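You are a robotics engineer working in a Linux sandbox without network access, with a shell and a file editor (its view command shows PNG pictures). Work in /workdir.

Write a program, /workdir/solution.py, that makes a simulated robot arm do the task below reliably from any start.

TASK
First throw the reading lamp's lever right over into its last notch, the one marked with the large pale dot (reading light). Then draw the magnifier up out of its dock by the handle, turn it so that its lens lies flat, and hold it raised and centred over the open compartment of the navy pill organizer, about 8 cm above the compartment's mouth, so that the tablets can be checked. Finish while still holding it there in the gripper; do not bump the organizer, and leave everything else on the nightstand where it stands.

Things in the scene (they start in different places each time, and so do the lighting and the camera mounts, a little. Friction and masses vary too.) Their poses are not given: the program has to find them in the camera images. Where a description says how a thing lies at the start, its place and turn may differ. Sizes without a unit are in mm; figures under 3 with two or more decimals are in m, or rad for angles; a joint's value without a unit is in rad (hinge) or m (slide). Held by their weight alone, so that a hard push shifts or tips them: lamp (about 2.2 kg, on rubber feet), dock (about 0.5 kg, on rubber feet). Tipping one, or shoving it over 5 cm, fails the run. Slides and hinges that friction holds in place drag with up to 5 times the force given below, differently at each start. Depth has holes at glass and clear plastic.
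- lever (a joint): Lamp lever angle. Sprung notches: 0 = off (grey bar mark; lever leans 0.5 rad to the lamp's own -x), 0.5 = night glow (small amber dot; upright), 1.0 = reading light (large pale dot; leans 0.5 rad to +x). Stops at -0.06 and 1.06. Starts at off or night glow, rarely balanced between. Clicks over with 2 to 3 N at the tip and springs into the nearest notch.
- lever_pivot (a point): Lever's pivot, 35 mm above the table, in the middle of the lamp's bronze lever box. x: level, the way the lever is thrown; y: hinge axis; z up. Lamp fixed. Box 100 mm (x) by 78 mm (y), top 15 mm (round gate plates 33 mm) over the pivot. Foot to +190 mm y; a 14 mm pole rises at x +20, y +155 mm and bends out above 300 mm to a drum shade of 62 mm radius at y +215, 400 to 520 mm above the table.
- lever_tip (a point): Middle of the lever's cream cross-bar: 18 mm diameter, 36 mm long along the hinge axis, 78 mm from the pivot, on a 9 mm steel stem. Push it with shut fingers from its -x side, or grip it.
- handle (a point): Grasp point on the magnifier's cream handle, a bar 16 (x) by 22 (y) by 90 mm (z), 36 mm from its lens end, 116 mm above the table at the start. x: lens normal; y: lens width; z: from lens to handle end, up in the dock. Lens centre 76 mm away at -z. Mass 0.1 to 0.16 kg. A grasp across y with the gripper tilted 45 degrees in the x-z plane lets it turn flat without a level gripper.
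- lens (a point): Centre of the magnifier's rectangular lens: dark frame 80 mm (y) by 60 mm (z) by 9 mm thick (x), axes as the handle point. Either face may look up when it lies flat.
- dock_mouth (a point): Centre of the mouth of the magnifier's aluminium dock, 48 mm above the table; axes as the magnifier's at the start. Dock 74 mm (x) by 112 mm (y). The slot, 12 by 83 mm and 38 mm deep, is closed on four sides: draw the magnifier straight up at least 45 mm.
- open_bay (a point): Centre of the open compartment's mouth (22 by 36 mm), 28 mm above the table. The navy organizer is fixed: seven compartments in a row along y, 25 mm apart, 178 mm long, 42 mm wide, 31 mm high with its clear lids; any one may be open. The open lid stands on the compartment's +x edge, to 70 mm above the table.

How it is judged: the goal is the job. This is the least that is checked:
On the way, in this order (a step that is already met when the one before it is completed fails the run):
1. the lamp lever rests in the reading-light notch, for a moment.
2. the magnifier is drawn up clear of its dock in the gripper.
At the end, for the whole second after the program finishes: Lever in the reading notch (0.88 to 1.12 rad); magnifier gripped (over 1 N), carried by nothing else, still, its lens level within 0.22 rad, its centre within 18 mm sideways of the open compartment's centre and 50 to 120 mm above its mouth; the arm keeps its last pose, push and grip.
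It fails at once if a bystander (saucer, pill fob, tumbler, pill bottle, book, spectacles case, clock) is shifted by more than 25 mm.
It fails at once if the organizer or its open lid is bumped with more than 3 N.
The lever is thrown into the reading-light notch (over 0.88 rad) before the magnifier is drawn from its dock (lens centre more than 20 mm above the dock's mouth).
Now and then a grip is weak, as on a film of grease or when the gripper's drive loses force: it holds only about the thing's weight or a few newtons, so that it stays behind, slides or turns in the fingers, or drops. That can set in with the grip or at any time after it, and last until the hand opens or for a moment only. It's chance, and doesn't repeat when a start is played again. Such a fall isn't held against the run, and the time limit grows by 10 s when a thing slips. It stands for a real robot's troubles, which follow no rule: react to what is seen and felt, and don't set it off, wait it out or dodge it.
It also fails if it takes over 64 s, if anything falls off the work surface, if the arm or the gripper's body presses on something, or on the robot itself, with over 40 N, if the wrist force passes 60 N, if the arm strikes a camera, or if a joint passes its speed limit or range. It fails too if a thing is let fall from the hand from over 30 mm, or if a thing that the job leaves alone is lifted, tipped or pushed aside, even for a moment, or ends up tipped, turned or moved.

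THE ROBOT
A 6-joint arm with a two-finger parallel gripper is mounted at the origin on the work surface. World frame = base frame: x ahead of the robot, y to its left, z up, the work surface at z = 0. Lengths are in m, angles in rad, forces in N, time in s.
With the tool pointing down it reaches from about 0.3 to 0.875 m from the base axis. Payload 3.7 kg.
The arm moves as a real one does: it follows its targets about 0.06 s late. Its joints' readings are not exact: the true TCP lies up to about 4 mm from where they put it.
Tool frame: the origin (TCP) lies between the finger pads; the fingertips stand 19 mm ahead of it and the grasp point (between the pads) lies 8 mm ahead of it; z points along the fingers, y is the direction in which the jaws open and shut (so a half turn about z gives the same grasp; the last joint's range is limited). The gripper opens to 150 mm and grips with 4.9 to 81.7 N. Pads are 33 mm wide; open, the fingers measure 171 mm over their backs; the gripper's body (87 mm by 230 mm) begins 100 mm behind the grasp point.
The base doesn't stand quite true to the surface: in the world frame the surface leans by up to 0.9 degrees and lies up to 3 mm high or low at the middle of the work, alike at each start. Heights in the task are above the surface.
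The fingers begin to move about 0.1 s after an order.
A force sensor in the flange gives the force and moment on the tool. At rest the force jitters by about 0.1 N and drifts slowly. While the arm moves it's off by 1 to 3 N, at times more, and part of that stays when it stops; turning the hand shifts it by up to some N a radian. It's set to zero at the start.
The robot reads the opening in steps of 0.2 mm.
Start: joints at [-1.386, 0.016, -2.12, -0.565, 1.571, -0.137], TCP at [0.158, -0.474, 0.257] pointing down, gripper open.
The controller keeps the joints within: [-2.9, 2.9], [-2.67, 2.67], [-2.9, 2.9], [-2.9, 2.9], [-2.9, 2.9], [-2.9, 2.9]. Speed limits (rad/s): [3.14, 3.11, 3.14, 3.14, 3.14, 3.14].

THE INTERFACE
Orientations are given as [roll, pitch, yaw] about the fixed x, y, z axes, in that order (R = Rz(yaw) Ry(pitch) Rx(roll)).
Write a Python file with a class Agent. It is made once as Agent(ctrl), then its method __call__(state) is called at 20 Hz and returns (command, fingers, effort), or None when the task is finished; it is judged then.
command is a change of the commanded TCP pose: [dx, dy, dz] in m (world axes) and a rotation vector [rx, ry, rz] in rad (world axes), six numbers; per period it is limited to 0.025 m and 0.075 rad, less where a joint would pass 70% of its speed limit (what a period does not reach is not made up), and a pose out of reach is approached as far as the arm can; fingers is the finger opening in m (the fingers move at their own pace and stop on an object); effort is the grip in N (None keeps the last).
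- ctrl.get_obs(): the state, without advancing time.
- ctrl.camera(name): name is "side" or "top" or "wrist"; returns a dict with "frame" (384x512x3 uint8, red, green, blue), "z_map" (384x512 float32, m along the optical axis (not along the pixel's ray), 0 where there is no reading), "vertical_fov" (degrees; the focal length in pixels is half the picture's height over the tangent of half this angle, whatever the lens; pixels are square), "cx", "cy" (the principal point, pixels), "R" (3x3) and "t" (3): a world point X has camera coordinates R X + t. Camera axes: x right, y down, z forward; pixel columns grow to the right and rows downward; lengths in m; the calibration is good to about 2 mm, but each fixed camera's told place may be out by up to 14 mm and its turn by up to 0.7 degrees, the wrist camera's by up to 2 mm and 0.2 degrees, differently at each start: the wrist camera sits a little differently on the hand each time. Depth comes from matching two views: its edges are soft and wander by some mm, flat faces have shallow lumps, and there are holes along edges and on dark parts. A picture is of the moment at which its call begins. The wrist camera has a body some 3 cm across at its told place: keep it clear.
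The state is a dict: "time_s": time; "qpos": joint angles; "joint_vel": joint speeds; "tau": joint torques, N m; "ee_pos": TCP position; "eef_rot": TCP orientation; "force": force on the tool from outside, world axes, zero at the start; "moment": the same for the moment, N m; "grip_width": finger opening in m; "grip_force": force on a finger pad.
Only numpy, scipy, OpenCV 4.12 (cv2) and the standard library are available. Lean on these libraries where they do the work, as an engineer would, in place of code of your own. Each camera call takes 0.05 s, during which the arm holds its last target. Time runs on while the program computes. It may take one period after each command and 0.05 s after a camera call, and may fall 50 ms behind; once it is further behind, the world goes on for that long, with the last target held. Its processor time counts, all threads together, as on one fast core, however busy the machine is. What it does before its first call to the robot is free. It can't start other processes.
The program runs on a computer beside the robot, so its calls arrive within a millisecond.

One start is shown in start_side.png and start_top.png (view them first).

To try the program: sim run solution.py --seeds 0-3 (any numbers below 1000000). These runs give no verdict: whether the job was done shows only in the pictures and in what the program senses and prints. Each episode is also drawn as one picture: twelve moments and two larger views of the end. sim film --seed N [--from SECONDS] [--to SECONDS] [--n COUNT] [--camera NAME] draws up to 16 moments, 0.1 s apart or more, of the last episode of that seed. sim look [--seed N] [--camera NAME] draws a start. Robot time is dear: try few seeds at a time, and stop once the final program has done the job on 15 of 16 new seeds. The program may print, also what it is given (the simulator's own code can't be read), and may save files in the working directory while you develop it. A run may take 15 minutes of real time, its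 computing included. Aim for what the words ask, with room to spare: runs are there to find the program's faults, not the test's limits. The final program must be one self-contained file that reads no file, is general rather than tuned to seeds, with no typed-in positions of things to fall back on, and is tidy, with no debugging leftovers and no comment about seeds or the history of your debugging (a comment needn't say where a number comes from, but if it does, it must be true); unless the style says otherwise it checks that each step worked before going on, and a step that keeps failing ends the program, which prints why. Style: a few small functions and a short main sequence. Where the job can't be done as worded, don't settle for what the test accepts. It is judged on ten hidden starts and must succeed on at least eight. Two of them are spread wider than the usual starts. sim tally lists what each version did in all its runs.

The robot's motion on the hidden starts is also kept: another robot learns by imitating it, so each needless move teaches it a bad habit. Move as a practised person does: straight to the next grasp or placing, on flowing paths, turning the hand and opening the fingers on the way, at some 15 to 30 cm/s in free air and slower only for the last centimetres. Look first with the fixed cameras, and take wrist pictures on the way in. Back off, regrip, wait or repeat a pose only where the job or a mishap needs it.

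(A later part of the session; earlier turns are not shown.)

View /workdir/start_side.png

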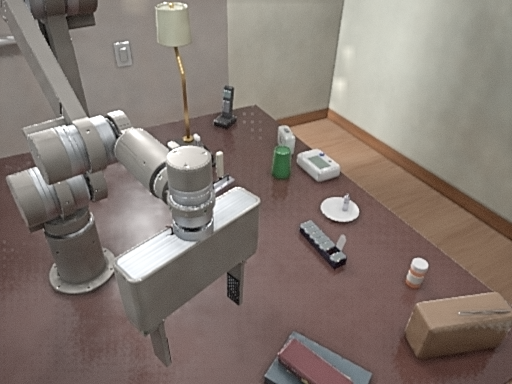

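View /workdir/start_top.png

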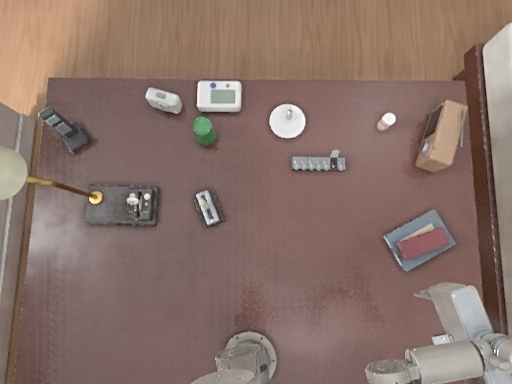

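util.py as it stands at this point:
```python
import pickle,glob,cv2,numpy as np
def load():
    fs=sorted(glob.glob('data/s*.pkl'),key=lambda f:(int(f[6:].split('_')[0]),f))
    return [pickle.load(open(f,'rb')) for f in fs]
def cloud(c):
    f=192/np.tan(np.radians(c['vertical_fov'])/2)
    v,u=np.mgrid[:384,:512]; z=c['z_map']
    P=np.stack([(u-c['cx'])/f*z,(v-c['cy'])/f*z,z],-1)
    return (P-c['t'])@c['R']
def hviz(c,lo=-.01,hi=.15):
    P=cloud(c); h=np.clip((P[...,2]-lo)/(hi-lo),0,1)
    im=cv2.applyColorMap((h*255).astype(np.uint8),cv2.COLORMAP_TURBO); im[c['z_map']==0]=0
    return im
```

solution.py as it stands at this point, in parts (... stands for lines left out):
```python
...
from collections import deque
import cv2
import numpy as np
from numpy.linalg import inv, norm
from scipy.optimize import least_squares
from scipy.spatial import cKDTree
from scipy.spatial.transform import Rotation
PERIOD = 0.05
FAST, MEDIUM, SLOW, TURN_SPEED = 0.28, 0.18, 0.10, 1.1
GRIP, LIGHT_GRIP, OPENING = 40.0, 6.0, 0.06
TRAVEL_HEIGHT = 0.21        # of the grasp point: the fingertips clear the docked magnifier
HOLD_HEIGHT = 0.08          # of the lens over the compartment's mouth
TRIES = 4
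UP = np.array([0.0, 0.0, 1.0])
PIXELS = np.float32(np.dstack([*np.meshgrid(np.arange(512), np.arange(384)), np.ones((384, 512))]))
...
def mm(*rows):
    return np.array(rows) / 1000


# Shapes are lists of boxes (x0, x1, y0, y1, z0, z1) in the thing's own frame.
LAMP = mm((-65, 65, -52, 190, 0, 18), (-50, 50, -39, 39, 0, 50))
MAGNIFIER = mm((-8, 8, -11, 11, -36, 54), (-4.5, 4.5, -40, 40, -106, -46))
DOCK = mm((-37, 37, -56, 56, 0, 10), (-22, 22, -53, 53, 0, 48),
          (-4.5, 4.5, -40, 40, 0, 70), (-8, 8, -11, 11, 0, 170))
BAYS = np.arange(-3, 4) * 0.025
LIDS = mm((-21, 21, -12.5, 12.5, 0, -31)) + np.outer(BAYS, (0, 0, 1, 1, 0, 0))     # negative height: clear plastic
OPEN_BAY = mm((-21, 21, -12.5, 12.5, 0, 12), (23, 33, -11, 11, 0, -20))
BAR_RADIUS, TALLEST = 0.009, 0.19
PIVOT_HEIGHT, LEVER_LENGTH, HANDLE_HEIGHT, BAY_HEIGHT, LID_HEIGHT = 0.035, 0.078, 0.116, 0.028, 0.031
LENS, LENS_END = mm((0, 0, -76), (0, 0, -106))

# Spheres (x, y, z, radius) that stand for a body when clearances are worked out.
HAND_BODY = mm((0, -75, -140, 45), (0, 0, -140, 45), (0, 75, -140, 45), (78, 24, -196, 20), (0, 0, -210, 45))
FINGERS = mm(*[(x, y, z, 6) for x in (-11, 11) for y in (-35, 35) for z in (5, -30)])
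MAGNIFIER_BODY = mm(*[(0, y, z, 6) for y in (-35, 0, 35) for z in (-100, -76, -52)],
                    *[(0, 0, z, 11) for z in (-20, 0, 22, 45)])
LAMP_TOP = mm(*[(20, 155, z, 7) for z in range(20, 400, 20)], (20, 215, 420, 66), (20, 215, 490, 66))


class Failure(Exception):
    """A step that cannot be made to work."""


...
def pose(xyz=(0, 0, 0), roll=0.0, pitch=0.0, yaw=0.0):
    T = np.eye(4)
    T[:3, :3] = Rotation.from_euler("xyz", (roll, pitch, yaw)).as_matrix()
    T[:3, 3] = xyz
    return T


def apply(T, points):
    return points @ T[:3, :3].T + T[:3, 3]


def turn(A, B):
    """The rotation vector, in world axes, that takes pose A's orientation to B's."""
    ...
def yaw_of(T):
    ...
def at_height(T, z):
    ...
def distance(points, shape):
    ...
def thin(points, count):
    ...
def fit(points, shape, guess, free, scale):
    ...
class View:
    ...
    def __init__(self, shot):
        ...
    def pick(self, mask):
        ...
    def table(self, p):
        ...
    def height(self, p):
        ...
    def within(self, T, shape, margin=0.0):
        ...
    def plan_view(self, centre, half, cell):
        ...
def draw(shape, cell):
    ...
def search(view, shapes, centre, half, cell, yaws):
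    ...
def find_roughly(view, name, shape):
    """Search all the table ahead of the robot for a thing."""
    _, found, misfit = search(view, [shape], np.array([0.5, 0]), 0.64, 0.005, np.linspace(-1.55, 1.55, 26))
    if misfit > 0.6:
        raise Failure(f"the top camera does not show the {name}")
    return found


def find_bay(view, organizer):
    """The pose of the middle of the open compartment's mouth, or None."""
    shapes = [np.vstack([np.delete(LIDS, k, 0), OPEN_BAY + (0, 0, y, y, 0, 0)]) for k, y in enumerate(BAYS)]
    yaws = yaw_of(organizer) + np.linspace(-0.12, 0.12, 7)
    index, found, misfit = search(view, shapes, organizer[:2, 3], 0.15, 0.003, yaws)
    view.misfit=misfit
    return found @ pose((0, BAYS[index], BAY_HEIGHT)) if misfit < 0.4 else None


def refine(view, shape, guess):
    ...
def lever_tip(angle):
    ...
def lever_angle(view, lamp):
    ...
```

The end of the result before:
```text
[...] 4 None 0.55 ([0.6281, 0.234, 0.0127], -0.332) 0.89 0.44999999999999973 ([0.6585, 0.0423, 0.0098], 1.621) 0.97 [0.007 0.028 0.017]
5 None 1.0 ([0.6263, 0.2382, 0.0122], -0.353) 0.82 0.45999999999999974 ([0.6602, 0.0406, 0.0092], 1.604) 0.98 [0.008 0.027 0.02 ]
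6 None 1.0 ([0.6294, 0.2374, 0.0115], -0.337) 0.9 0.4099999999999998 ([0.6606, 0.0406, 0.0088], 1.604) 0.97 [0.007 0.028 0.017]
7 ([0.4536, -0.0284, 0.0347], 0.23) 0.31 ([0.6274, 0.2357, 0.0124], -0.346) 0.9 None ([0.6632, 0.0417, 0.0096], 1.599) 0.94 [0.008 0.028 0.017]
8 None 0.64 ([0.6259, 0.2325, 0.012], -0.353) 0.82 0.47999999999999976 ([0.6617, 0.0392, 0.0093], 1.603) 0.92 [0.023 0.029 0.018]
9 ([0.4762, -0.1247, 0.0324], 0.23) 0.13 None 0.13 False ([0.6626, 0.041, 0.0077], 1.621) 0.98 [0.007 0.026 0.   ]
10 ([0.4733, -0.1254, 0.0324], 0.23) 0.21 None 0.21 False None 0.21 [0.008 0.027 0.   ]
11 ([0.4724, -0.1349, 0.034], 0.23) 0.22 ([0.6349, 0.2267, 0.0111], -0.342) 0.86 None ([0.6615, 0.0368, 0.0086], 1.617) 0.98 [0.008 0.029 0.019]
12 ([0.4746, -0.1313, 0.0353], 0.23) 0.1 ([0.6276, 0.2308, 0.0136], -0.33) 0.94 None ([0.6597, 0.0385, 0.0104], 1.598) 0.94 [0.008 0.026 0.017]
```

```bash
cd /workdir; python3 - <<'E'
s=open('solution.py').read()
s=s.replace('''(23, 33, -11, 11, 0, -20))''','''(23, 35, -11, 11, 0, -20))
ROUND_ORGANIZER = mm((-21, 35, -104, 104, 0, 0))''')
s=s.replace('OPEN_BAY + (0, 0, y, y, 0, 0)])','OPEN_BAY + (0, 0, y, y, 0, 0), ROUND_ORGANIZER])')
s=s.replace('''does not show the {name}")
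    return found''','''does not show the {name}")
    return found''')
s+='''

def find_in_hand(view, hand):
    """The magnifier's pose in the hand's frame, or None. The jaws leave it free only to slide and swing between them."""
    points = view.within(hand, mm((-130, 130, -44, 44, -75, 130)))
    x, y, z = (local := apply(inv(hand), points)).T
    finger = (abs(x) < 0.022) & (abs(y) > 0.009) & (abs(y) < 0.03) & (z < 0.018)
    local = thin(local[~finger & (view.height(points) > 0.055)], 300)
    if len(local) < 60:
        return None
    swung = np.einsum("nj,kji->kni", thin(local, 100), SWINGS[:, :3, :3])
    slides = np.arange(-0.05, 0.03, 0.01)
    votes = (abs(distance(swung[:, None] - slides[:, None, None] * -UP * -1, MAGNIFIER)) < 0.005).sum(-1)
    swing, slide = np.unravel_index(votes.argmax(), votes.shape)
    found, on = fit(local, MAGNIFIER, SWINGS[swing] @ pose(slides[slide] * UP), [0, 2, 4], 0.002)
    view.misfit=on.mean()
    return found if on.mean() > 0.6 else None


# ---------------------------------------------------------------- choosing poses

def arm_at(hand):
    """For a hand pose: spheres round the hand and wrist, joint 6, and the distance from shoulder to joint 4."""
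    wrist = hand[:3, 3] - 0.266 * hand[:3, 2]
    joint1 = np.arctan2(wrist[1], wrist[0]) - np.arcsin(min(0.068 / norm(wrist[:2]), 1))
    left = np.array([-np.sin(joint1), np.cos(joint1), 0])
    link = np.cross(hand[:3, 2], left)
    link /= norm(link)
    joint4 = wrist - 0.213 * link
    centres = [wrist, wrist - 0.03 * hand[:3, 2], (wrist + joint4) / 2, joint4, joint4 - 0.08 * left]
    spheres = np.vstack([placed(hand, HAND_BODY), np.c_[centres, np.full(5, 0.055)]])
    return spheres, np.arctan2(-link @ hand[:3, 1], link @ hand[:3, 0]), norm(joint4 - 0.068 * left - 0.275 * UP)


def placed(T, spheres):
    return np.c_[apply(T, spheres[:, :3]), spheres[:, 3]]


class Scene:
    """What stands on the table, as first seen by the top camera."""

    def __init__(self, view):
        self.lamp, self.dock = find_roughly(view, "lamp", LAMP), find_roughly(view, "dock", DOCK)
        self.organizer = find_roughly(view, "organizer", LIDS)
        self.dock = first(refine(view, DOCK, self.dock), self.dock)
        self.bay = None
        low = view.points[(view.height(view.points) < TALLEST) & (view.height(view.points) > 0.009)]
        handle = (norm((low - self.dock[:3, 3])[:, :2], axis=1) < 0.06) & (view.height(low) > 0.052)
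        lids = view.lids[norm(view.lids - self.organizer[:3, 3], axis=1) < 0.11]
        self.things, self.error = cKDTree(np.vstack([low[~handle], lids])), np.zeros(3)

    def gap(self, spheres):
        """The least room between some spheres and the things on the table."""
        known = np.vstack([placed(self.lamp, LAMP_TOP), placed(self.bay, OPEN_LID), BASE])
        to_known = norm(spheres[:, None, :3] - known[:, :3], axis=2) - known[:, 3]
        to_seen = self.things.query(spheres[:, :3] + self.error, distance_upper_bound=0.1)[0]
        return (np.minimum(to_known.min(1), to_seen) - spheres[:, 3]).min()

    def cost(self, start, hand, small_parts):
        """How awkward a hand pose is: its turn from the start, plus penalties for tight room and joint limits."""
        (spheres, joint6, stretch), joint6_start = arm_at(hand), arm_at(start)[1]
        beyond = max(abs(joint6) - 2.75, abs(joint6 - joint6_start) - 2.8, 5 * (0.16 - stretch), 5 * (stretch - 0.7), 0)
        tight = max(0.035 - self.gap(spheres), 0.02 - self.gap(small_parts), 0)
        return norm(turn(start, hand)) + 100 * tight + 100 * beyond

    def grasp(self, start, magnifier):
        """The best grasp across the handle: tilted 45 degrees if it stands, from the compartment's side if free."""
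        options = [magnifier @ pose(pitch=side * np.pi * 3 / 4) @ pose(yaw=yaw) for side in (1, -1) for yaw in (0, np.pi)]
        options = [hand for hand in options if hand[2, 2] < -0.6]
        lean = lambda hand: 2 * norm(hand[:3, 3] - 0.266 * hand[:3, 2] - self.bay[:3, 3])
        return min(options, key=lambda hand: self.cost(start, hand, placed(hand, FINGERS)) + lean(hand))

    def hold(self, start, held):
        """The best hand pose that lays the lens flat over the open compartment."""
        face_up = pose(pitch=np.sign(held[2, 0]) * np.pi / 2) @ pose(-LENS) @ inv(held)
        options = [pose(self.bay[:3, 3] + HOLD_HEIGHT * UP, yaw=yaw) @ face_up for yaw in np.arange(0, 2 * np.pi, 0.1)]
        options = sorted(options, key=lambda hand: norm(turn(start, hand)))
        best = (np.inf, None)
        for hand in options:
            if norm(turn(start, hand)) < best[0]:
                parts = np.vstack([placed(hand @ held, MAGNIFIER_BODY), placed(hand, FINGERS * (1, 0.5, 1, 1))])
                best = min(best, (self.cost(start, hand, parts), hand), key=lambda option: option[0])
        return best[1]


# ---------------------------------------------------------------- moving

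class Arm:
    """Leads the hand along straight legs. The robot is sent the mean of the latest few poses, which rounds
    the corners and the starts and stops. Methods that take time are generators of commands."""

    def __init__(self, ctrl):
        self.ctrl, self.state = ctrl, ctrl.get_obs()
        self.opening, self.effort = 0.0, GRIP
        self.sent = self.hand()
        self.trail = deque([self.sent] * SMOOTHING, SMOOTHING)

    def hand(self):
        return pose(self.state["ee_pos"], *self.state["eef_rot"]) @ pose(GRASP_POINT)

    @property
    def lead(self):
        return self.trail[-1]

    def look(self):
        self.state = self.ctrl.get_obs()
        return View(self.ctrl.camera("wrist"))

    def step(self, lead):
        self.trail.append(lead)
        goal = np.mean(self.trail, 0)
        goal[:3, :3] = Rotation.from_matrix(np.array(self.trail)[:, :3, :3]).mean().as_matrix()
        command = np.r_[apply(goal, -GRASP_POINT) - apply(self.sent, -GRASP_POINT), turn(self.sent, goal)]
        self.sent = goal
        yield command, self.opening, self.effort
        if norm(self.state["force"]) > 35:
            raise Failure("the hand ran into something")

    def move(self, goal, speed):
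        start = self.lead
        shift, spin = goal[:3, 3] - start[:3, 3], turn(start, goal)
        steps = max(round(max(norm(shift) / speed, norm(spin) / TURN_SPEED) / PERIOD), 1)
        for part in np.arange(1, steps + 1) / steps:
            lead = pose(start[:3, 3] + part * shift)
            lead[:3, :3] = Rotation.from_rotvec(part * spin).as_matrix() @ start[:3, :3]
            yield from self.step(lead)

    def wait(self, steps=SMOOTHING):
        for _ in range(steps):
            yield from self.step(self.lead)

    def gripping(self):
        return 0.012 < self.state["grip_width"] < 0.032


def first(*options):
    return next(option for option in options if option is not None)


# ---------------------------------------------------------------- the job

def pushing(lamp, x, y, z):
    """The hand pointing down at a place in the lamp's frame, the back of a finger facing the way of the throw."""
    yaw = max(yaw_of(lamp) - np.pi / 2, np.arctan2(lamp[1, 3], lamp[0, 3]) - 2.7)
    return pose(apply(lamp, np.array([x, y, z])), roll=np.pi, yaw=yaw)


def fly_to_lamp(arm, scene):
    """Swing round the base to above the lever, and find the open compartment on the way past it."""
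    start, goal = arm.lead, pushing(scene.lamp, -0.07, -0.015, 0.2)
    ends = np.array([(np.arctan2(T[1, 3], T[0, 3]), norm(T[:2, 3]), T[2, 3]) for T in (start, goal)])
    for part in np.linspace(0, 1, 1 + round(abs(ends[1, 0] - ends[0, 0]) * ends[:, 1].mean() / FAST / PERIOD))[1:]:
        bearing, radius, z = ends[0] + (part, part, part ** 4) * (ends[1] - ends[0])
        lead = pose((radius * np.cos(bearing), radius * np.sin(bearing), z), yaw=part * turn(start, goal)[2])
        yield from arm.step(lead @ pose(-start[:3, 3]) @ start)
        if scene.bay is None and apply(arm.hand(), CAMERA)[1] > scene.organizer[1, 3] - 0.01:
            scene.bay = find_bay(arm.look(), scene.organizer)
    if scene.bay is None:
        scene.bay = find_bay(arm.look(), scene.organizer)
    if scene.bay is None:
        raise Failure("the wrist camera does not show the open compartment")


def throw_lever(arm, scene):
    """Push the lever over with the back of the shut fingers, and see that it stays in the last notch."""
    rough = scene.lamp
    yield from arm.move(pushing(rough, -0.07, 0, 0.165), MEDIUM)
    for attempt in range(TRIES + 1):
        view = arm.look()
        lamp = refine(view, LAMP, scene.lamp)
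        scene.lamp = first(lamp, scene.lamp)
        angle = None if lamp is None else lever_angle(view, lamp)
        print('lever', attempt, angle, view.misfit, scene.lamp[:3,3], yaw_of(scene.lamp))
        if angle is not None and angle > 0.88:
            scene.error = rough[:3, 3] - scene.lamp[:3, 3]
            return
        if angle is None or attempt == TRIES:
            yield from arm.move(pushing(scene.lamp, -0.05, 0.02, 0.2), SLOW)
            yield from arm.wait()
            continue
        behind = lever_tip(angle)[0] - REACH_OF_PUSH - 0.014
        if attempt:
            yield from arm.move(pushing(lamp, behind, 0, 0.165), MEDIUM)
        yield from arm.move(pushing(lamp, behind - 0.004, 0, PUSH_HEIGHT), MEDIUM)
        end = lever_tip(0.96 + 0.02 * attempt)[0] - REACH_OF_PUSH
        yield from arm.move(pushing(lamp, end, 0, PUSH_HEIGHT), SLOW)
        yield from arm.wait(SMOOTHING - 2)
        yield from arm.move(pushing(lamp, end - 0.02, 0, 0.18), MEDIUM)
    raise Failure("the lever is not seen to rest in the reading-light notch")


def take_from_dock(arm, scene):
    """Grasp the docked magnifier by its handle; returns its pose."""
    rough = scene.dock
    guess = pose(-scene.error) @ rough
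    grasp = scene.grasp(arm.lead, guess @ pose(HANDLE_HEIGHT * UP))
    in_dock = inv(guess) @ grasp
    arm.opening = OPENING
    yield from arm.move(at_height(arm.lead, TRAVEL_HEIGHT), FAST)
    yield from arm.move(at_height(grasp @ pose(-0.06 * UP), grasp[2, 3] + 0.095), FAST)
    view = arm.look()
    dock = refine(view, DOCK, guess)
    print('dock', view.misfit, guess[:3,3], dock[:3,3], yaw_of(guess), yaw_of(dock))
    scene.error = rough[:3, 3] - dock[:3, 3]
    grasp = dock @ in_dock
    yield from arm.move(pose(0.02 * UP) @ grasp @ pose(-0.02 * UP), MEDIUM)
    yield from arm.move(grasp, SLOW)
    yield from close(arm)
    return inv(grasp) @ dock @ pose(HANDLE_HEIGHT * UP)


def close(arm):
    yield from arm.wait(2)
    arm.opening, arm.effort = 0.0, GRIP
    for _ in range(20):
        yield from arm.wait(1)
        if arm.state["grip_force"] > GRIP / 2:
            break


def present(arm, scene, held):
    def see():
        view = arm.look()
        h = find_in_hand(view, arm.hand())
        print('held', arm.state['time_s'], getattr(view,'misfit',None), None if h is None else (apply(inv(held) @ h, LENS) - LENS).round(4), None if h is None else turn(held, h).round(3), arm.state['grip_width'], arm.state['grip_force'])
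        return first(h, held)
    yield from arm.move(at_height(arm.lead, TRAVEL_HEIGHT + scene.dock[2, 3]), MEDIUM)
    h = see()
    hold = scene.hold(arm.lead, h)
    yield from arm.move(pose(0.15 * (arm.lead - hold)[:3, 3]) @ pose(0.065 * UP) @ hold, FAST)
    h = see()
    hold = scene.hold(arm.lead, h)
    yield from arm.move(hold, MEDIUM)
    yield from arm.wait(SMOOTHING + 1)
    h = see()
    print('final', apply(arm.hand() @ h, LENS) - scene.bay[:3, 3], (arm.hand() @ h)[2, 0])


def job(arm):
    scene = Scene(View(arm.ctrl.camera("top")))
    yield from fly_to_lamp(arm, scene)
    print('bay', scene.bay[:3,3], yaw_of(scene.bay))
    yield from throw_lever(arm, scene)
    held = yield from take_from_dock(arm, scene)
    yield from present(arm, scene, held)


class Agent:
    def __init__(self, ctrl):
        self.arm = Arm(ctrl)
        self.commands = job(self.arm)

    def __call__(self, state):
        self.arm.state = state
        try:
            return next(self.commands, None)
        except Failure as failure:
            print("Stopped:", failure)
            return None
'''
s=s.replace("slides[:, None, None] * -UP * -1","slides[:, None, None] * UP")
s=s.replace('''LAMP_TOP = mm(''','''OPEN_LID = mm((24, 0, 32, 12))
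BASE = mm((0, 0, 60, 80), (0, 0, 170, 70), (0, 0, 280, 70))
LAMP_TOP = mm(''')
s=s.replace('''TRIES = 4
''','''TRIES = 4
SMOOTHING = 7               # periods over which the path is averaged
PUSH_HEIGHT, REACH_OF_PUSH = 0.107, 0.0195
''').replace('''LENS, LENS_END =''','''GRASP_POINT, CAMERA = mm((0, 0, 8), (78, 24, -196))
LENS, LENS_END =''')
s=s.replace('''def apply(T''','''SWINGS = np.array([pose(pitch=angle) for angle in np.radians(np.arange(45, 316, 9))])


def apply(T''')
open('solution.py','w').write(s)
E
cat > dev.py <<'E'
# development wrapper: logs states and pictures
import sys,pickle,time,os,importlib.util,numpy as np
sp=importlib.util.spec_from_file_location('sol','/workdir/solution.py'); sol=importlib.util.module_from_spec(sp); sp.loader.exec_module(sol)
np.set_printoptions(precision=4,suppress=True)
class Tap:
    def __init__(s,c): s.c=c; s.pics=[]
    def get_obs(s): return s.c.get_obs()
    def camera(s,n):
        st=s.c.get_obs(); p=s.c.camera(n); s.pics.append((n,st,p)); return p
class Agent:
    def __init__(s,c):
        s.t=Tap(c); s.a=sol.Agent(s.t); s.log=[]
    def save(s):
        tag='%d_%d'%(time.time(),os.getpid()); pickle.dump((s.log,s.t.pics),open('/workdir/log/r%s.pkl'%tag,'wb')); print('log',tag)
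    def __call__(s,st):
        try: r=s.a(st)
        except Exception:
            s.save(); raise
        s.log.append((st,r))
        if r is None:
            T=np.array([a['time_s'] for a,_ in s.log]); d=np.diff(T); print('stalls',[(round(float(a),2),round(float(b),2)) for a,b in zip(T,d) if b>.06])
            s.t.camera('top'); s.t.camera('side'); s.save()
        return r
E
sim run dev.py --seeds 0-1
```

```text
seed 0: ran (11.77 s, 0.07 s of it while the program computed)
  peaks (forces smoothed over 0.04 s; joint_speed as a share of its limit): {'wrist_N': 3.91, 'joint_speed': 0.43}
  printed:
    bay [ 0.4769 -0.1277  0.0348] 0.22999999999999987
    lever 0 0.44999999999999973 0.9177718832891246 [0.6278 0.2357 0.0119] -0.33229837115028854
    lever 1 0.9599999999999994 0.9138381201044387 [0.6288 0.2376 0.0114] -0.3477188654853567
    dock 0.979002624671916 [0.6538 0.0442 0.0083] [0.6597 0.0407 0.0094] 1.1779999999999997 1.611579750322668
    held 7.925 0.9694915254237289 [-0.0021  0.     -0.002 ] [ 0.    -0.022 -0.   ] 0.021917 39.984633922576904
    held 9.425 0.9688581314878892 [-0.0019  0.     -0.0018] [ 0.    -0.022 -0.   ] 0.021917 39.98551547527313
    held 10.325 0.9863945578231292 [-0.002  0.    -0.002] [ 0.    -0.021 -0.   ] 0.021917 39.98526155948639
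    final [-0.0004  0.0004  0.0796] -0.9999978341341299
    stalls [(0.0, 0.17), (2.62, 0.1), (3.67, 0.1), (5.22, 0.1), (6.17, 0.1), (7.92, 0.1), (9.43, 0.1)]
    log 1799216587_4672
seed 1: ran (13.96 s, 0.11 s of it while the program computed)
  peaks (forces smoothed over 0.04 s; joint_speed as a share of its limit): {'wrist_N': 9.88, 'joint_speed': 0.36}
  printed:
    bay [ 0.4691 -0.1116  0.0299] 0.18599999999999994
    lever 0 0.029999999999999943 0.9020618556701031 [0.563  0.3882 0.0091] -0.021340586848328232
    lever 1 0.9599999999999994 0.9197994987468672 [0.5627 0.3886 0.009 ] 0.0030700590509551047
    dock 0.9893617021276596 [ 0.5868 -0.247  -0.006 ] [ 0.5837 -0.2563 -0.0013] -1.4260000000000002 -1.7430516333078274
    held 10.1583 0.9854545454545455 [-0.0006 -0.      0.0012] [-2.233 -0.     2.209] 0.021917 39.97864544391632
    held 11.6083 0.9924242424242424 [-0.0003 -0.      0.0013] [-2.231 -0.     2.211] 0.021917 39.97852027416229
    held 12.5083 0.9928057553956835 [-0.0005 -0.      0.0013] [-2.233 -0.     2.21 ] 0.021917 39.97840762138367
    final [-0.0003  0.0003  0.0803] 0.9999990959133145
    stalls [(0.0, 0.21), (3.01, 0.1), (4.26, 0.1), (6.16, 0.1), (8.36, 0.1), (10.16, 0.1), (11.61, 0.1)]
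    log 1799216588_4674
seed 0 drawn, picture: /workdir/pics/film_16_0.png
seed 1 drawn, picture: /workdir/pics/film_16_1.png
2 run
```

View /workdir/pics/film_16_0.png

```bash
cd /workdir; cat > show.py <<'E'
import sys,pickle,glob
from util import *
ims=[]
for tag in sys.argv[1:]:
    log,pics=pickle.load(open(glob.glob('log/r*%s*.pkl'%tag)[0],'rb'))
    for n,st,c in pics[1:]:
        im=c['frame'][...,::-1].copy(); cv2.putText(im,'%s %.2f'%(n,st['time_s']),(5,20),0,.6,(0,255,255),2); ims.append(im)
    while len(ims)%4: ims.append(ims[0]*0)
cv2.imwrite('v.png',np.vstack([np.hstack(ims[i:i+4]) for i in range(0,len(ims),4)]))
E
cat > tr.py <<'E'
import sys,pickle,glob,numpy as np
np.set_printoptions(suppress=True,linewidth=200)
log,pics=pickle.load(open(glob.glob('log/r*%s*.pkl'%sys.argv[1])[0],'rb'))
a,b,k=float(sys.argv[2]),float(sys.argv[3]),int(sys.argv[4]); pp=None
for i,(st,r) in enumerate(log):
    v=0 if i==0 else np.linalg.norm(st['ee_pos']-log[i-1][0]['ee_pos'])/(st['time_s']-log[i-1][0]['time_s'])
    if a<=st['time_s']<=b and i%k==0: print('%.2f'%st['time_s'],st['ee_pos'].round(3),'v%.2f'%v,st['qpos'].round(2),st['force'].round(1),round(st['grip_width'],4),round(st['grip_force'],1))
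E
python3 show.py 4672 4674; python3 tr.py 4674 3.5 13 2
```

View /workdir/v.png

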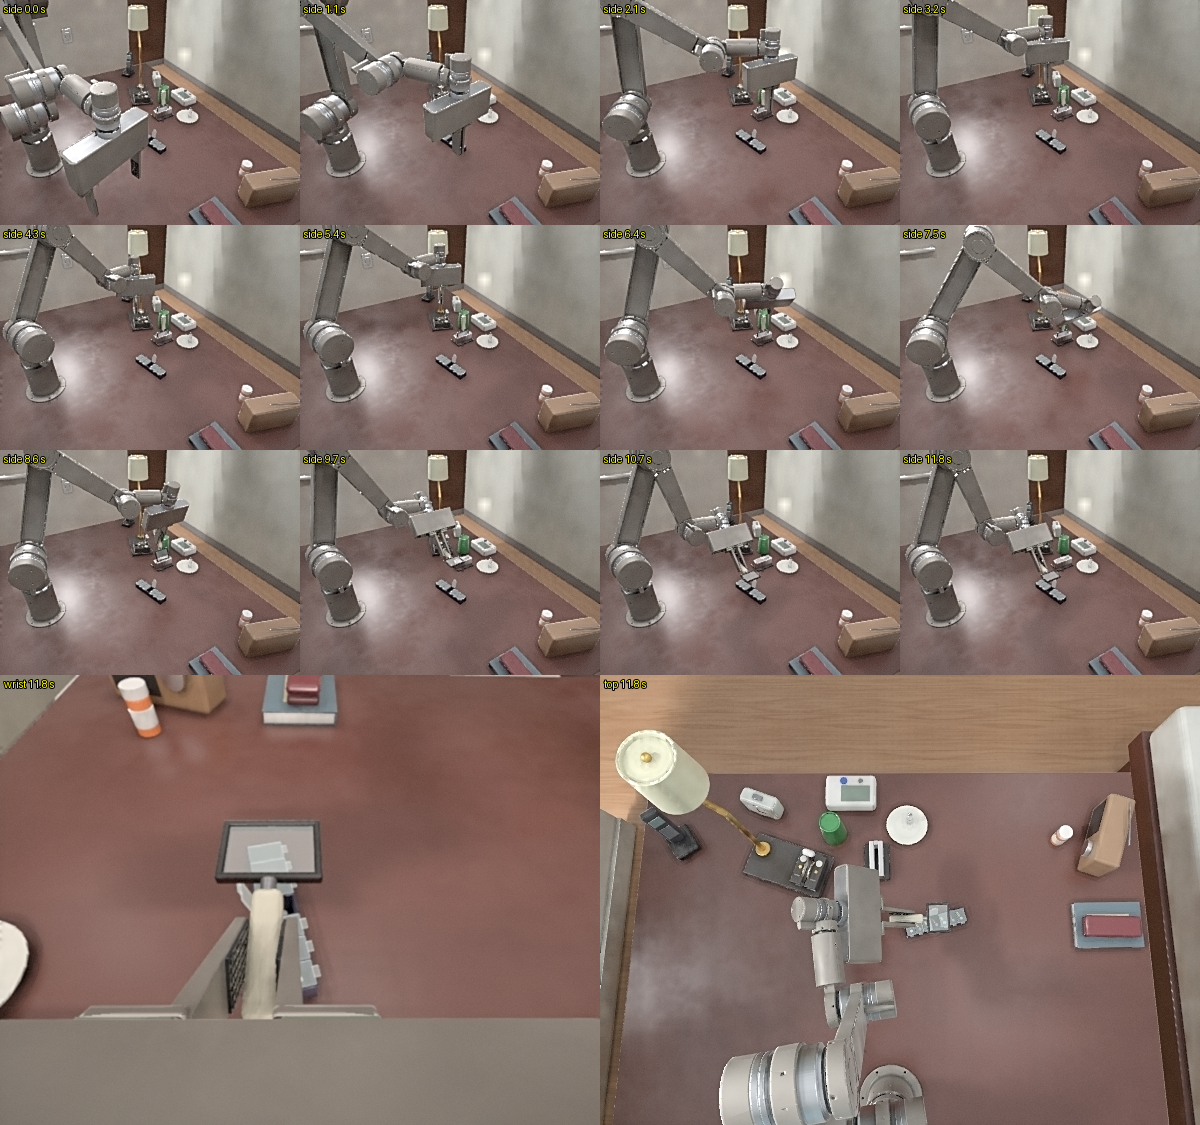

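```text
3.51 [0.566 0.174 0.24 ] v0.30 [ 0.18  0.25 -1.9  -0.58  1.57  1.64] [-2.2 -0.6  0.5] 0.0004 0.0
3.61 [0.56  0.204 0.238] v0.30 [ 0.23  0.26 -1.9  -0.59  1.57  1.7 ] [-0.7 -0.6 -1.7] 0.0004 0.0
3.71 [0.551 0.232 0.235] v0.30 [ 0.28  0.27 -1.89 -0.59  1.57  1.76] [-0.6 -0.7 -0.4] 0.0004 0.0
3.81 [0.542 0.261 0.233] v0.30 [ 0.34  0.28 -1.89 -0.6   1.57  1.81] [-0.6 -1.2 -0.1] 0.0004 0.0
3.91 [0.531 0.289 0.229] v0.31 [ 0.39  0.29 -1.89 -0.61  1.57  1.87] [-2.5 -0.7 -0.5] 0.0004 0.0
4.01 [0.518 0.317 0.226] v0.31 [ 0.44  0.3  -1.88 -0.61  1.57  1.93] [-1.6  0.1 -1.2] 0.0004 0.0
4.11 [0.504 0.344 0.222] v0.31 [ 0.49  0.31 -1.88 -0.62  1.57  1.99] [-0.4 -0.2  0.1] 0.0004 0.0
4.21 [0.492 0.368 0.216] v0.26 [ 0.53  0.33 -1.88 -0.64  1.57  2.03] [-1.1 -0.8  0.1] 0.0004 0.0
4.36 [0.483 0.387 0.203] v0.15 [ 0.57  0.36 -1.88 -0.67  1.57  2.07] [-1.  -1.3  0.7] 0.0004 0.0
4.46 [0.483 0.394 0.193] v0.15 [ 0.57  0.38 -1.89 -0.71  1.57  2.09] [-1.7 -0.   2.2] 0.0004 0.0
4.56 [0.483 0.396 0.173] v0.20 [ 0.58  0.42 -1.9  -0.76  1.57  2.11] [-0.5 -0.7  1.2] 0.0004 0.0
4.66 [0.485 0.395 0.154] v0.19 [ 0.57  0.46 -1.92 -0.81  1.57  2.12] [-0.8 -0.8 -0.3] 0.0004 0.0
4.76 [0.489 0.392 0.137] v0.16 [ 0.57  0.49 -1.93 -0.85  1.57  2.14] [-1.6 -1.5 -0.1] 0.0004 0.0
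4.86 [0.495 0.39  0.127] v0.11 [ 0.56  0.52 -1.93 -0.87  1.57  2.14] [-1.9 -0.5 -0.4] 0.0004 0.0
4.96 [0.504 0.389 0.124] v0.10 [ 0.55  0.53 -1.91 -0.87  1.57  2.14] [-3.2 -1.8 -0.7] 0.0004 0.0
5.06 [0.515 0.39  0.126] v0.11 [ 0.54  0.54 -1.88 -0.86  1.57  2.13] [-7.4 -2.3  5.7] 0.0004 2.5
5.16 [0.526 0.39  0.127] v0.10 [ 0.53  0.56 -1.86 -0.85  1.57  2.13] [-3.7 -0.9  1.8] 0.0004 0.7
5.26 [0.535 0.389 0.126] v0.10 [ 0.53  0.57 -1.83 -0.83  1.57  2.12] [-2.3  0.1 -1.1] 0.0004 0.0
5.36 [0.545 0.389 0.125] v0.10 [ 0.52  0.58 -1.8  -0.82  1.57  2.11] [-4.4 -1.5  2.3] 0.0004 1.2
5.46 [0.554 0.388 0.125] v0.10 [ 0.51  0.6  -1.78 -0.81  1.57  2.1 ] [-4.7 -0.8  1.5] 0.0004 1.4
5.56 [0.563 0.388 0.124] v0.09 [ 0.5   0.61 -1.75 -0.79  1.57  2.1 ] [-2.1 -0.  -0.4] 0.0004 0.5
5.66 [0.572 0.388 0.124] v0.08 [ 0.5   0.62 -1.73 -0.78  1.57  2.09] [-1.7 -0.6 -0.1] 0.0004 0.0
5.76 [0.577 0.388 0.124] v0.04 [ 0.49  0.63 -1.71 -0.77  1.57  2.09] [-2.5 -0.4 -0.4] 0.0004 0.2
5.86 [0.578 0.387 0.124] v0.01 [ 0.49  0.63 -1.71 -0.77  1.57  2.09] [-1.7 -0.9 -0.9] 0.0004 0.0
5.96 [0.576 0.387 0.13 ] v0.07 [ 0.49  0.62 -1.71 -0.75  1.57  2.09] [-2.2 -0.9 -1.9] 0.0004 0.0
6.06 [0.573 0.387 0.142] v0.14 [ 0.5   0.59 -1.71 -0.73  1.57  2.09] [-0.9 -1.3 -0.4] 0.0004 0.0
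6.16 [0.568 0.387 0.16 ] v0.19 [ 0.5   0.56 -1.7  -0.69  1.57  2.09] [-0.9 -0.3 -1.3] 0.0004 0.0
6.31 [0.563 0.387 0.18 ] v0.12 [ 0.5   0.52 -1.69 -0.64  1.57  2.09] [-1.4 -0.4 -2.4] 0.0004 0.0
6.41 [0.56  0.383 0.197] v0.20 [ 0.5   0.49 -1.69 -0.6   1.56  2.09] [-1.5  1.3  1.1] 0.0115 0.0
6.51 [0.559 0.37  0.213] v0.20 [ 0.49  0.45 -1.69 -0.56  1.55  2.08] [-1.4  0.2  0.8] 0.0282 0.0
6.61 [0.56  0.348 0.22 ] v0.25 [ 0.47  0.43 -1.7  -0.54  1.52  2.05] [-2.4  1.   0.4] 0.0458 0.0
6.71 [0.561 0.32  0.22 ] v0.29 [ 0.45  0.4  -1.73 -0.53  1.48  2.02] [-3.5 -2.1  2.6] 0.0579 0.0
6.81 [0.562 0.291 0.218] v0.29 [ 0.42  0.38 -1.76 -0.53  1.45  1.99] [-2.   1.3 -1.1] 0.0597 0.0
6.91 [0.562 0.263 0.217] v0.28 [ 0.39  0.37 -1.79 -0.53  1.41  1.96] [-2.9  0.5  0. ] 0.0599 0.0
7.01 [0.563 0.235 0.217] v0.28 [ 0.37  0.35 -1.82 -0.54  1.37  1.92] [-2.7  0.7  0.7] 0.0599 0.0
7.11 [0.565 0.207 0.217] v0.28 [ 0.34  0.34 -1.84 -0.55  1.33  1.89] [-2.2  3.2  2. ] 0.0599 0.0
7.21 [0.566 0.179 0.216] v0.28 [ 0.31  0.32 -1.87 -0.56  1.3   1.85] [-2.5  1.4  0.5] 0.0599 0.0
7.31 [0.567 0.151 0.216] v0.28 [ 0.28  0.31 -1.9  -0.58  1.26  1.82] [-2.5  0.7  2.1] 0.0599 0.0
7.41 [0.568 0.123 0.216] v0.28 [ 0.25  0.3  -1.93 -0.61  1.22  1.78] [-2.2  0.7  2.3] 0.0599 0.0
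7.51 [0.569 0.095 0.216] v0.28 [ 0.22  0.3  -1.96 -0.64  1.18  1.74] [-1.8  0.7  2.8] 0.0599 0.0
7.61 [0.57  0.067 0.215] v0.28 [ 0.19  0.3  -1.99 -0.68  1.14  1.7 ] [-2.   2.4  1. ] 0.0599 0.0
7.71 [0.571 0.039 0.216] v0.28 [ 0.15  0.3  -2.02 -0.72  1.1   1.65] [-1.2  2.4  2.5] 0.0599 0.0
7.81 [0.572 0.011 0.216] v0.28 [ 0.12  0.3  -2.05 -0.78  1.07  1.61] [-2.3  3.7  3.8] 0.0599 0.0
7.91 [ 0.573 -0.017  0.216] v0.28 [ 0.08  0.31 -2.07 -0.84  1.03  1.56] [-2.1  2.8  3.3] 0.0599 0.0
8.01 [ 0.574 -0.045  0.215] v0.28 [ 0.05  0.33 -2.1  -0.91  0.99  1.51] [-2.6  4.5  3.4] 0.0599 0.0
8.11 [ 0.575 -0.073  0.215] v0.28 [ 0.01  0.35 -2.12 -0.99  0.96  1.45] [-1.5  4.3  3. ] 0.0599 0.0
8.21 [ 0.576 -0.101  0.215] v0.28 [-0.02  0.38 -2.15 -1.08  0.92  1.39] [-1.5  5.5  1.1] 0.0599 0.0
8.31 [ 0.578 -0.129  0.214] v0.28 [-0.06  0.42 -2.16 -1.17  0.89  1.33] [-2.7  5.5  3.2] 0.0599 0.0
8.46 [ 0.577 -0.161  0.21 ] v0.19 [-0.11  0.47 -2.18 -1.28  0.86  1.26] [-2.1  6.3  0.4] 0.0599 0.0
8.56 [ 0.579 -0.18   0.21 ] v0.22 [-0.13  0.5  -2.18 -1.34  0.84  1.23] [-2.2  5.2  3.7] 0.0599 0.0
8.66 [ 0.58  -0.2    0.201] v0.21 [-0.16  0.54 -2.16 -1.36  0.82  1.24] [-2.9  4.6  2.1] 0.0599 0.0
8.76 [ 0.581 -0.213  0.189] v0.18 [-0.17  0.57 -2.12 -1.31  0.8   1.3 ] [-1.  4.  3.] 0.0599 0.0
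8.86 [ 0.584 -0.223  0.176] v0.16 [-0.18  0.58 -2.08 -1.22  0.79  1.39] [-1.7  3.4  3.4] 0.0599 0.0
8.96 [ 0.586 -0.231  0.165] v0.14 [-0.19  0.61 -2.04 -1.16  0.79  1.46] [-2.2  4.5  3. ] 0.0599 0.0
9.06 [ 0.587 -0.238  0.153] v0.13 [-0.2   0.63 -2.01 -1.13  0.79  1.5 ] [-0.4  3.6  2.5] 0.0599 0.0
9.16 [ 0.586 -0.243  0.142] v0.13 [-0.21  0.65 -2.01 -1.13  0.79  1.51] [-1.5  4.   3.5] 0.0599 0.0
9.26 [ 0.586 -0.247  0.132] v0.11 [-0.22  0.68 -2.01 -1.16  0.79  1.51] [-1.6  4.5  3.1] 0.0599 0.0
9.36 [ 0.584 -0.249  0.124] v0.07 [-0.22  0.7  -2.01 -1.19  0.79  1.5 ] [-2.   3.4  2.7] 0.0599 0.0
9.46 [ 0.584 -0.251  0.121] v0.03 [-0.22  0.71 -2.01 -1.2   0.79  1.5 ] [-1.6  4.   2.2] 0.049 0.0
9.56 [ 0.584 -0.251  0.12 ] v0.00 [-0.23  0.71 -2.01 -1.2   0.79  1.5 ] [-1.1  4.2  3.7] 0.0321 0.0
9.66 [ 0.584 -0.251  0.12 ] v0.00 [-0.23  0.71 -2.01 -1.2   0.79  1.5 ] [-1.8  3.7  2.7] 0.0219 40.0
9.76 [ 0.584 -0.251  0.121] v0.02 [-0.23  0.71 -2.01 -1.2   0.79  1.5 ] [-1.8  4.   1.6] 0.0219 40.0
9.86 [ 0.584 -0.251  0.126] v0.07 [-0.23  0.69 -2.01 -1.18  0.79  1.5 ] [-1.6  3.7  0.3] 0.0219 40.0
9.96 [ 0.584 -0.251  0.138] v0.13 [-0.23  0.67 -2.01 -1.15  0.79  1.5 ] [-2.2  3.8 -0. ] 0.0219 40.0
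10.06 [ 0.584 -0.251  0.155] v0.18 [-0.23  0.63 -2.   -1.11  0.79  1.5 ] [-1.   4.6  1.4] 0.0219 40.0
10.16 [ 0.584 -0.251  0.173] v0.19 [-0.23  0.59 -1.99 -1.06  0.79  1.5 ] [-2.2  3.6  2.1] 0.0219 40.0
10.31 [ 0.584 -0.25   0.19 ] v0.05 [-0.23  0.55 -1.99 -1.02  0.8   1.49] [-0.4  3.7 -0.2] 0.0219 40.0
10.41 [ 0.581 -0.248  0.199] v0.11 [-0.24  0.51 -1.98 -0.98  0.84  1.48] [-1.2  3.5  1.1] 0.0219 40.0
10.51 [ 0.577 -0.246  0.207] v0.08 [-0.26  0.46 -1.99 -0.95  0.91  1.46] [-0.2  2.3  1.4] 0.0219 40.0
10.61 [ 0.571 -0.243  0.209] v0.08 [-0.29  0.42 -1.99 -0.92  1.01  1.43] [-0.3  2.2  0.9] 0.0219 40.0
10.71 [ 0.562 -0.239  0.208] v0.09 [-0.33  0.38 -2.   -0.89  1.12  1.39] [-1.8  0.9  2.2] 0.0219 40.0
10.81 [ 0.554 -0.236  0.207] v0.09 [-0.38  0.35 -2.01 -0.86  1.24  1.35] [-2.8  1.6  0.2] 0.0219 40.0
10.91 [ 0.546 -0.233  0.207] v0.09 [-0.42  0.32 -2.01 -0.82  1.35  1.31] [-1.8  0.7  0.9] 0.0219 40.0
11.01 [ 0.538 -0.23   0.206] v0.09 [-0.47  0.29 -2.01 -0.77  1.46  1.27] [-2.5 -1.  -0.1] 0.0219 40.0
11.11 [ 0.529 -0.226  0.204] v0.09 [-0.52  0.27 -2.01 -0.71  1.56  1.22] [-2.7 -1.3 -0.4] 0.0219 40.0
11.21 [ 0.521 -0.223  0.203] v0.09 [-0.57  0.26 -2.01 -0.65  1.67  1.17] [-2.4 -1.8 -0.9] 0.0219 40.0
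11.31 [ 0.513 -0.219  0.202] v0.09 [-0.62  0.25 -1.99 -0.58  1.76  1.12] [-2.8 -0.6 -1.7] 0.0219 40.0
11.41 [ 0.506 -0.216  0.201] v0.09 [-0.66  0.25 -1.98 -0.5   1.86  1.06] [-1.6 -2.3 -4.9] 0.0219 40.0
11.51 [ 0.498 -0.212  0.2  ] v0.08 [-0.71  0.25 -1.96 -0.4   1.94  0.99] [-1.9 -3.5 -4.8] 0.0219 40.0
11.61 [ 0.49  -0.209  0.199] v0.09 [-0.75  0.26 -1.93 -0.3   2.02  0.92] [-3.6 -2.9 -4.9] 0.0219 40.0
11.76 [ 0.483 -0.206  0.197] v0.07 [-0.79  0.28 -1.9  -0.2   2.09  0.84] [-1.3 -2.4 -4.2] 0.0219 40.0
11.86 [ 0.477 -0.203  0.19 ] v0.10 [-0.81  0.3  -1.89 -0.14  2.13  0.79] [-3.4 -2.9 -4.7] 0.0219 40.0
11.96 [ 0.471 -0.201  0.179] v0.14 [-0.82  0.32 -1.9  -0.13  2.15  0.76] [-2.  -3.5 -4.5] 0.0219 40.0
12.06 [ 0.466 -0.198  0.162] v0.19 [-0.83  0.34 -1.93 -0.17  2.16  0.75] [-2.3 -2.5 -6. ] 0.0219 40.0
12.16 [ 0.462 -0.194  0.144] v0.19 [-0.83  0.36 -1.97 -0.22  2.16  0.74] [-2.4 -2.  -7.3] 0.0219 40.0
12.26 [ 0.458 -0.192  0.129] v0.14 [-0.83  0.38 -2.   -0.27  2.15  0.74] [-3.1 -1.5 -6.8] 0.0219 40.0
12.36 [ 0.456 -0.19   0.12 ] v0.08 [-0.84  0.39 -2.02 -0.3   2.15  0.74] [-2.9 -2.4 -7. ] 0.0219 40.0
12.46 [ 0.455 -0.19   0.116] v0.02 [-0.84  0.4  -2.03 -0.31  2.15  0.74] [-3.3 -2.4 -6.2] 0.0219 40.0
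```

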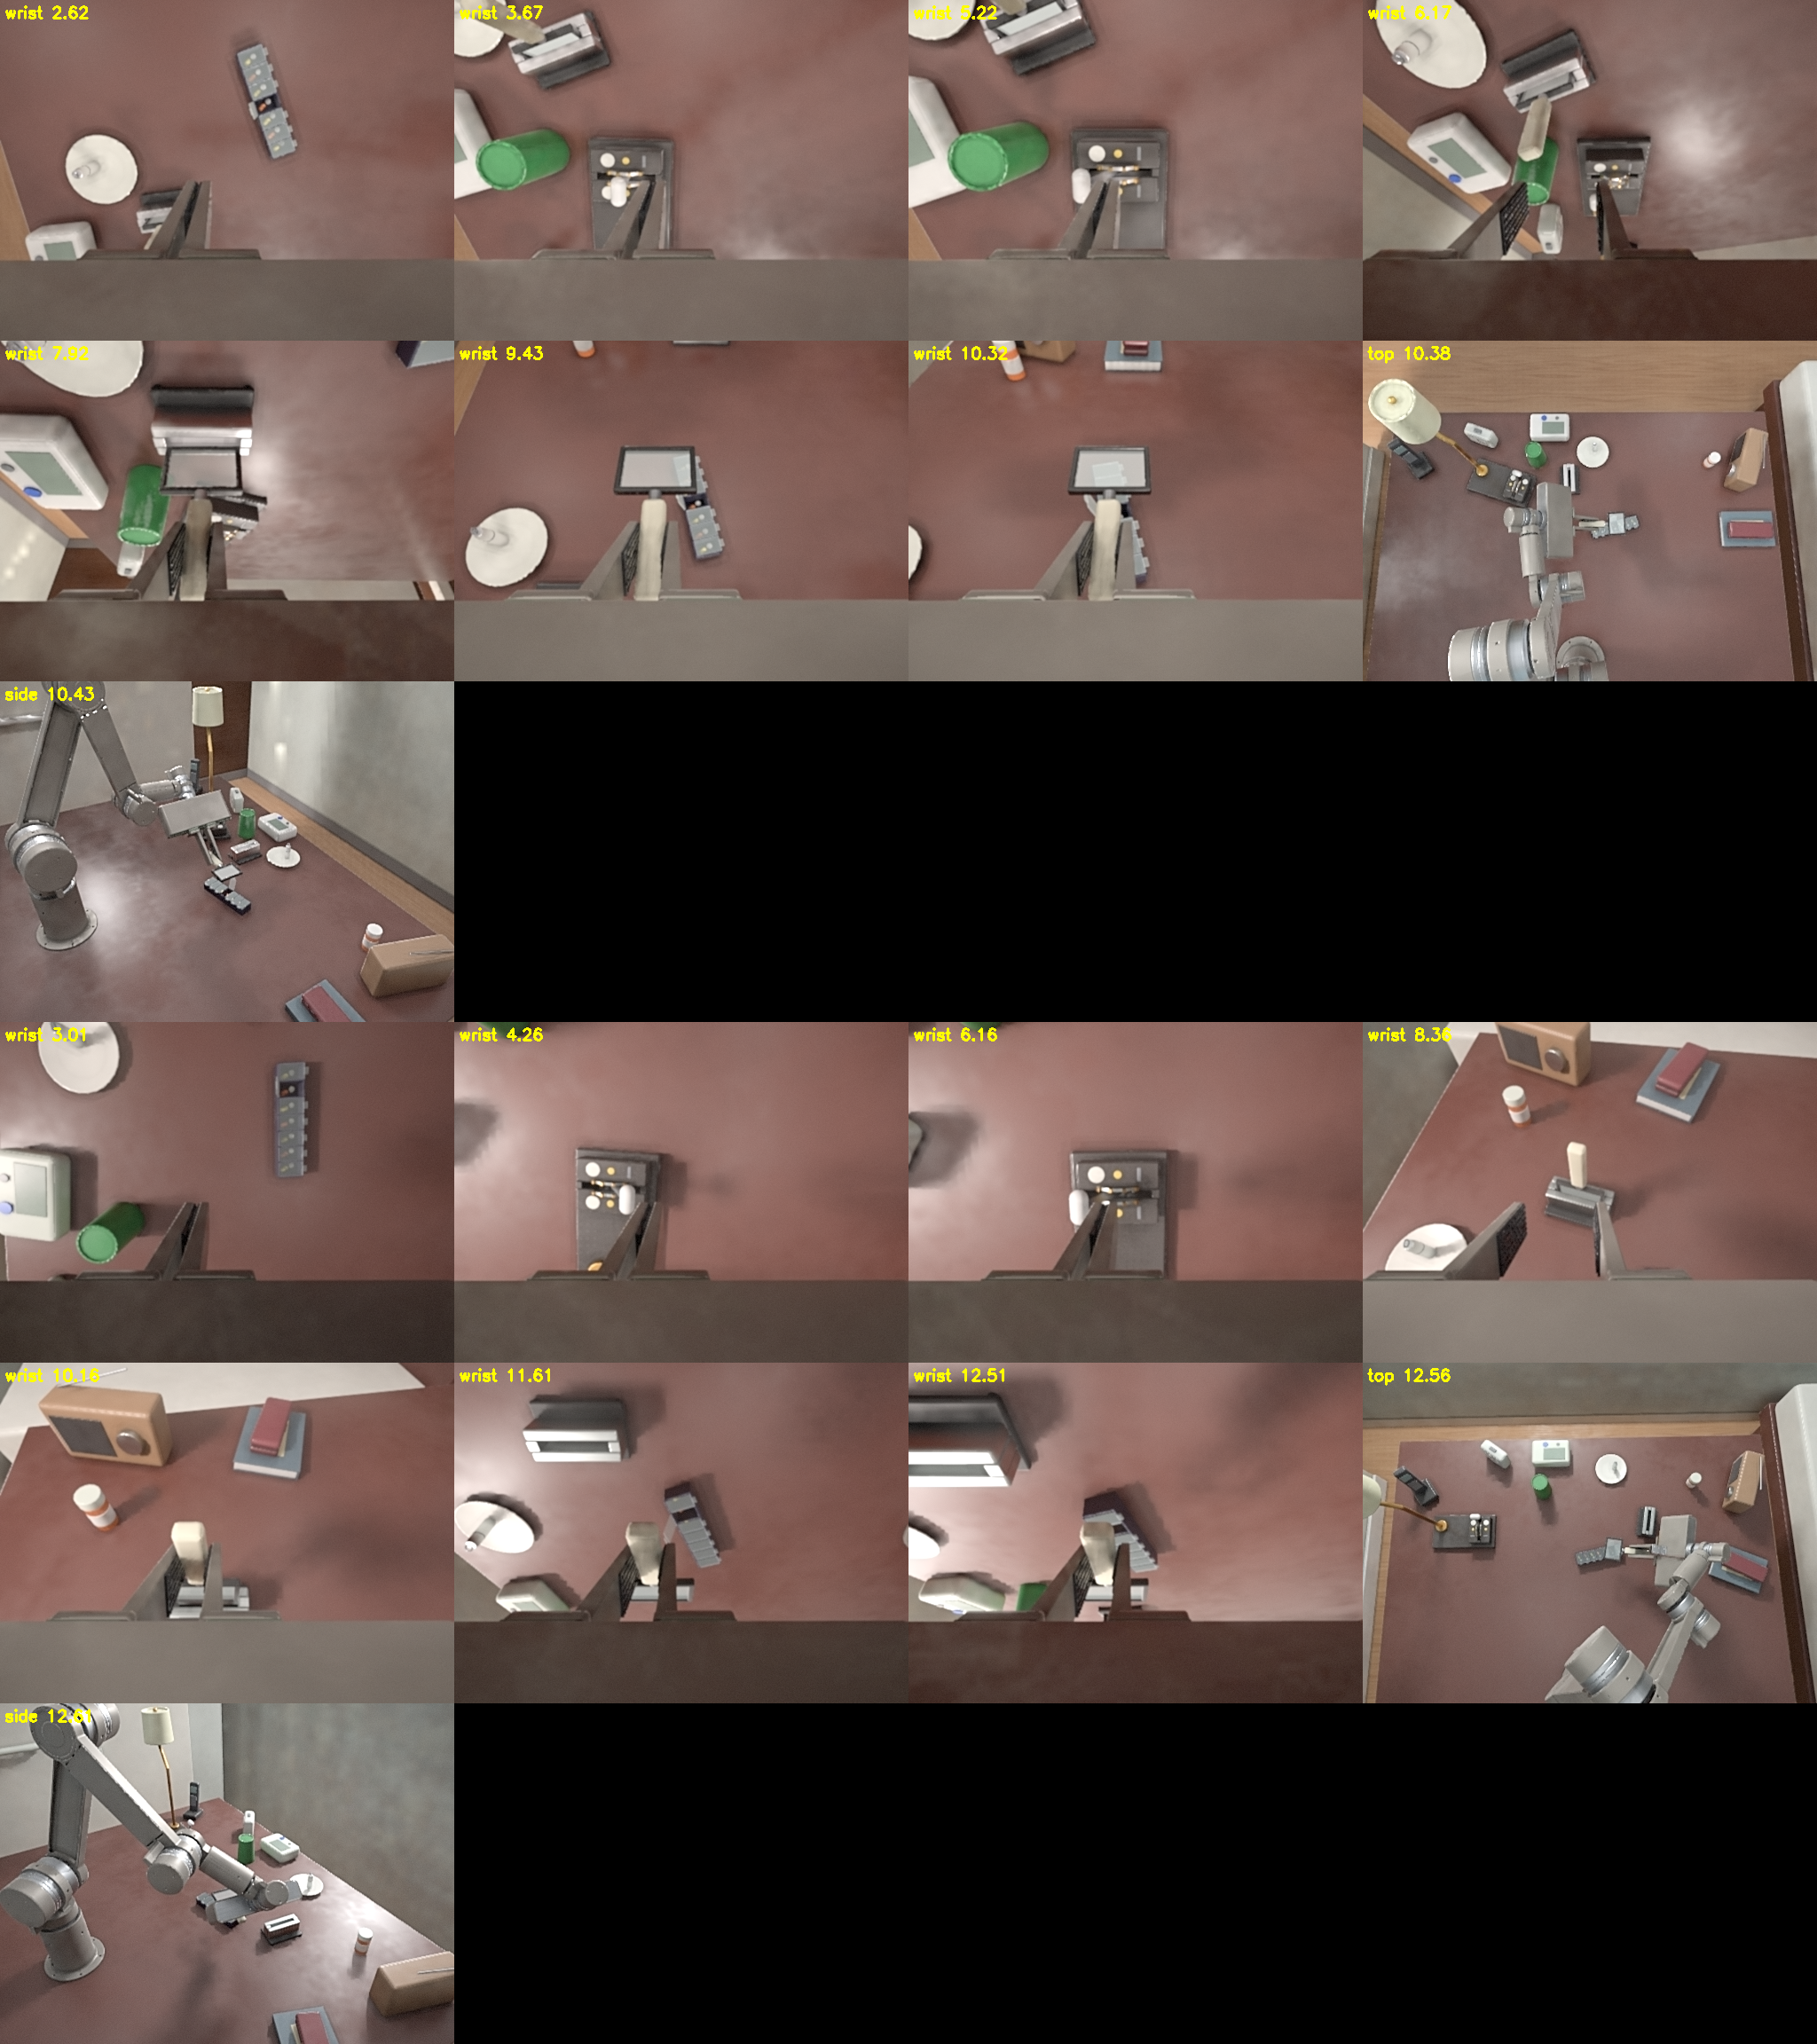

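```bash
cd /workdir; cat > t4.py <<'E'
from util import load
from solution import *
import glob,pickle
for d in load():
    v=View(d['top']); g=find_roughly(v,'',DOCK)
    _,a,m=search(v,[DOCK[:2]],g[:2,3],.1,.004,yaw_of(g)+np.linspace(-.6,.6,13))
    b,on=fit(thin(v.within(g,DOCK,.02),400),DOCK,g,[0,1,5],.006)
    c,on=fit(thin(v.within(a,DOCK,.01),400),DOCK,a,[0,1,5],.006)
    print(np.round([yaw_of(x)%np.pi for x in(g,a,b,c)],2),round(m,2),on.mean().round(2))
for f in sorted(glob.glob('log/r*')):
    log,pics=pickle.load(open(f,'rb')); v=View(pics[4][2]); fr=v.frame.astype(float)
    m=v.solid&(v.heights>.11)&(v.heights<.175)&(np.indices(v.solid.shape)[0]<200)&(fr[...,0]>fr[...,1]); c=np.median(fr[m],0); print(c,c/c[0])
E
OPENBLAS_NUM_THREADS=1 python3 t4.py
```

```text
[1.18 1.28 1.52 1.45] 0.27 0.59
[1.72 1.72 1.48 1.5 ] 0.23 0.62
[1.43 1.43 1.33 1.35] 0.23 0.6
[1.59 1.69 1.73 1.73] 0.26 0.64
[1.3  1.3  1.51 1.49] 0.29 0.62
[1.05 1.15 1.15 1.13] 0.23 0.62
[1.72 1.72 1.75 1.77] 0.24 0.61
[1.59 1.69 1.43 1.43] 0.27 0.63
[1.18 1.08 1.28 1.26] 0.24 0.58
[1.84 1.74 1.68 1.71] 0.3 0.63
[1.43 1.33 1.32 1.33] 0.18 0.66
[2.09 2.09 1.97 1.93] 0.28 0.62
[164. 152. 133.] [1.         0.92682927 0.81097561]
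[190. 156. 130.] [1.         0.82105263 0.68421053]
```

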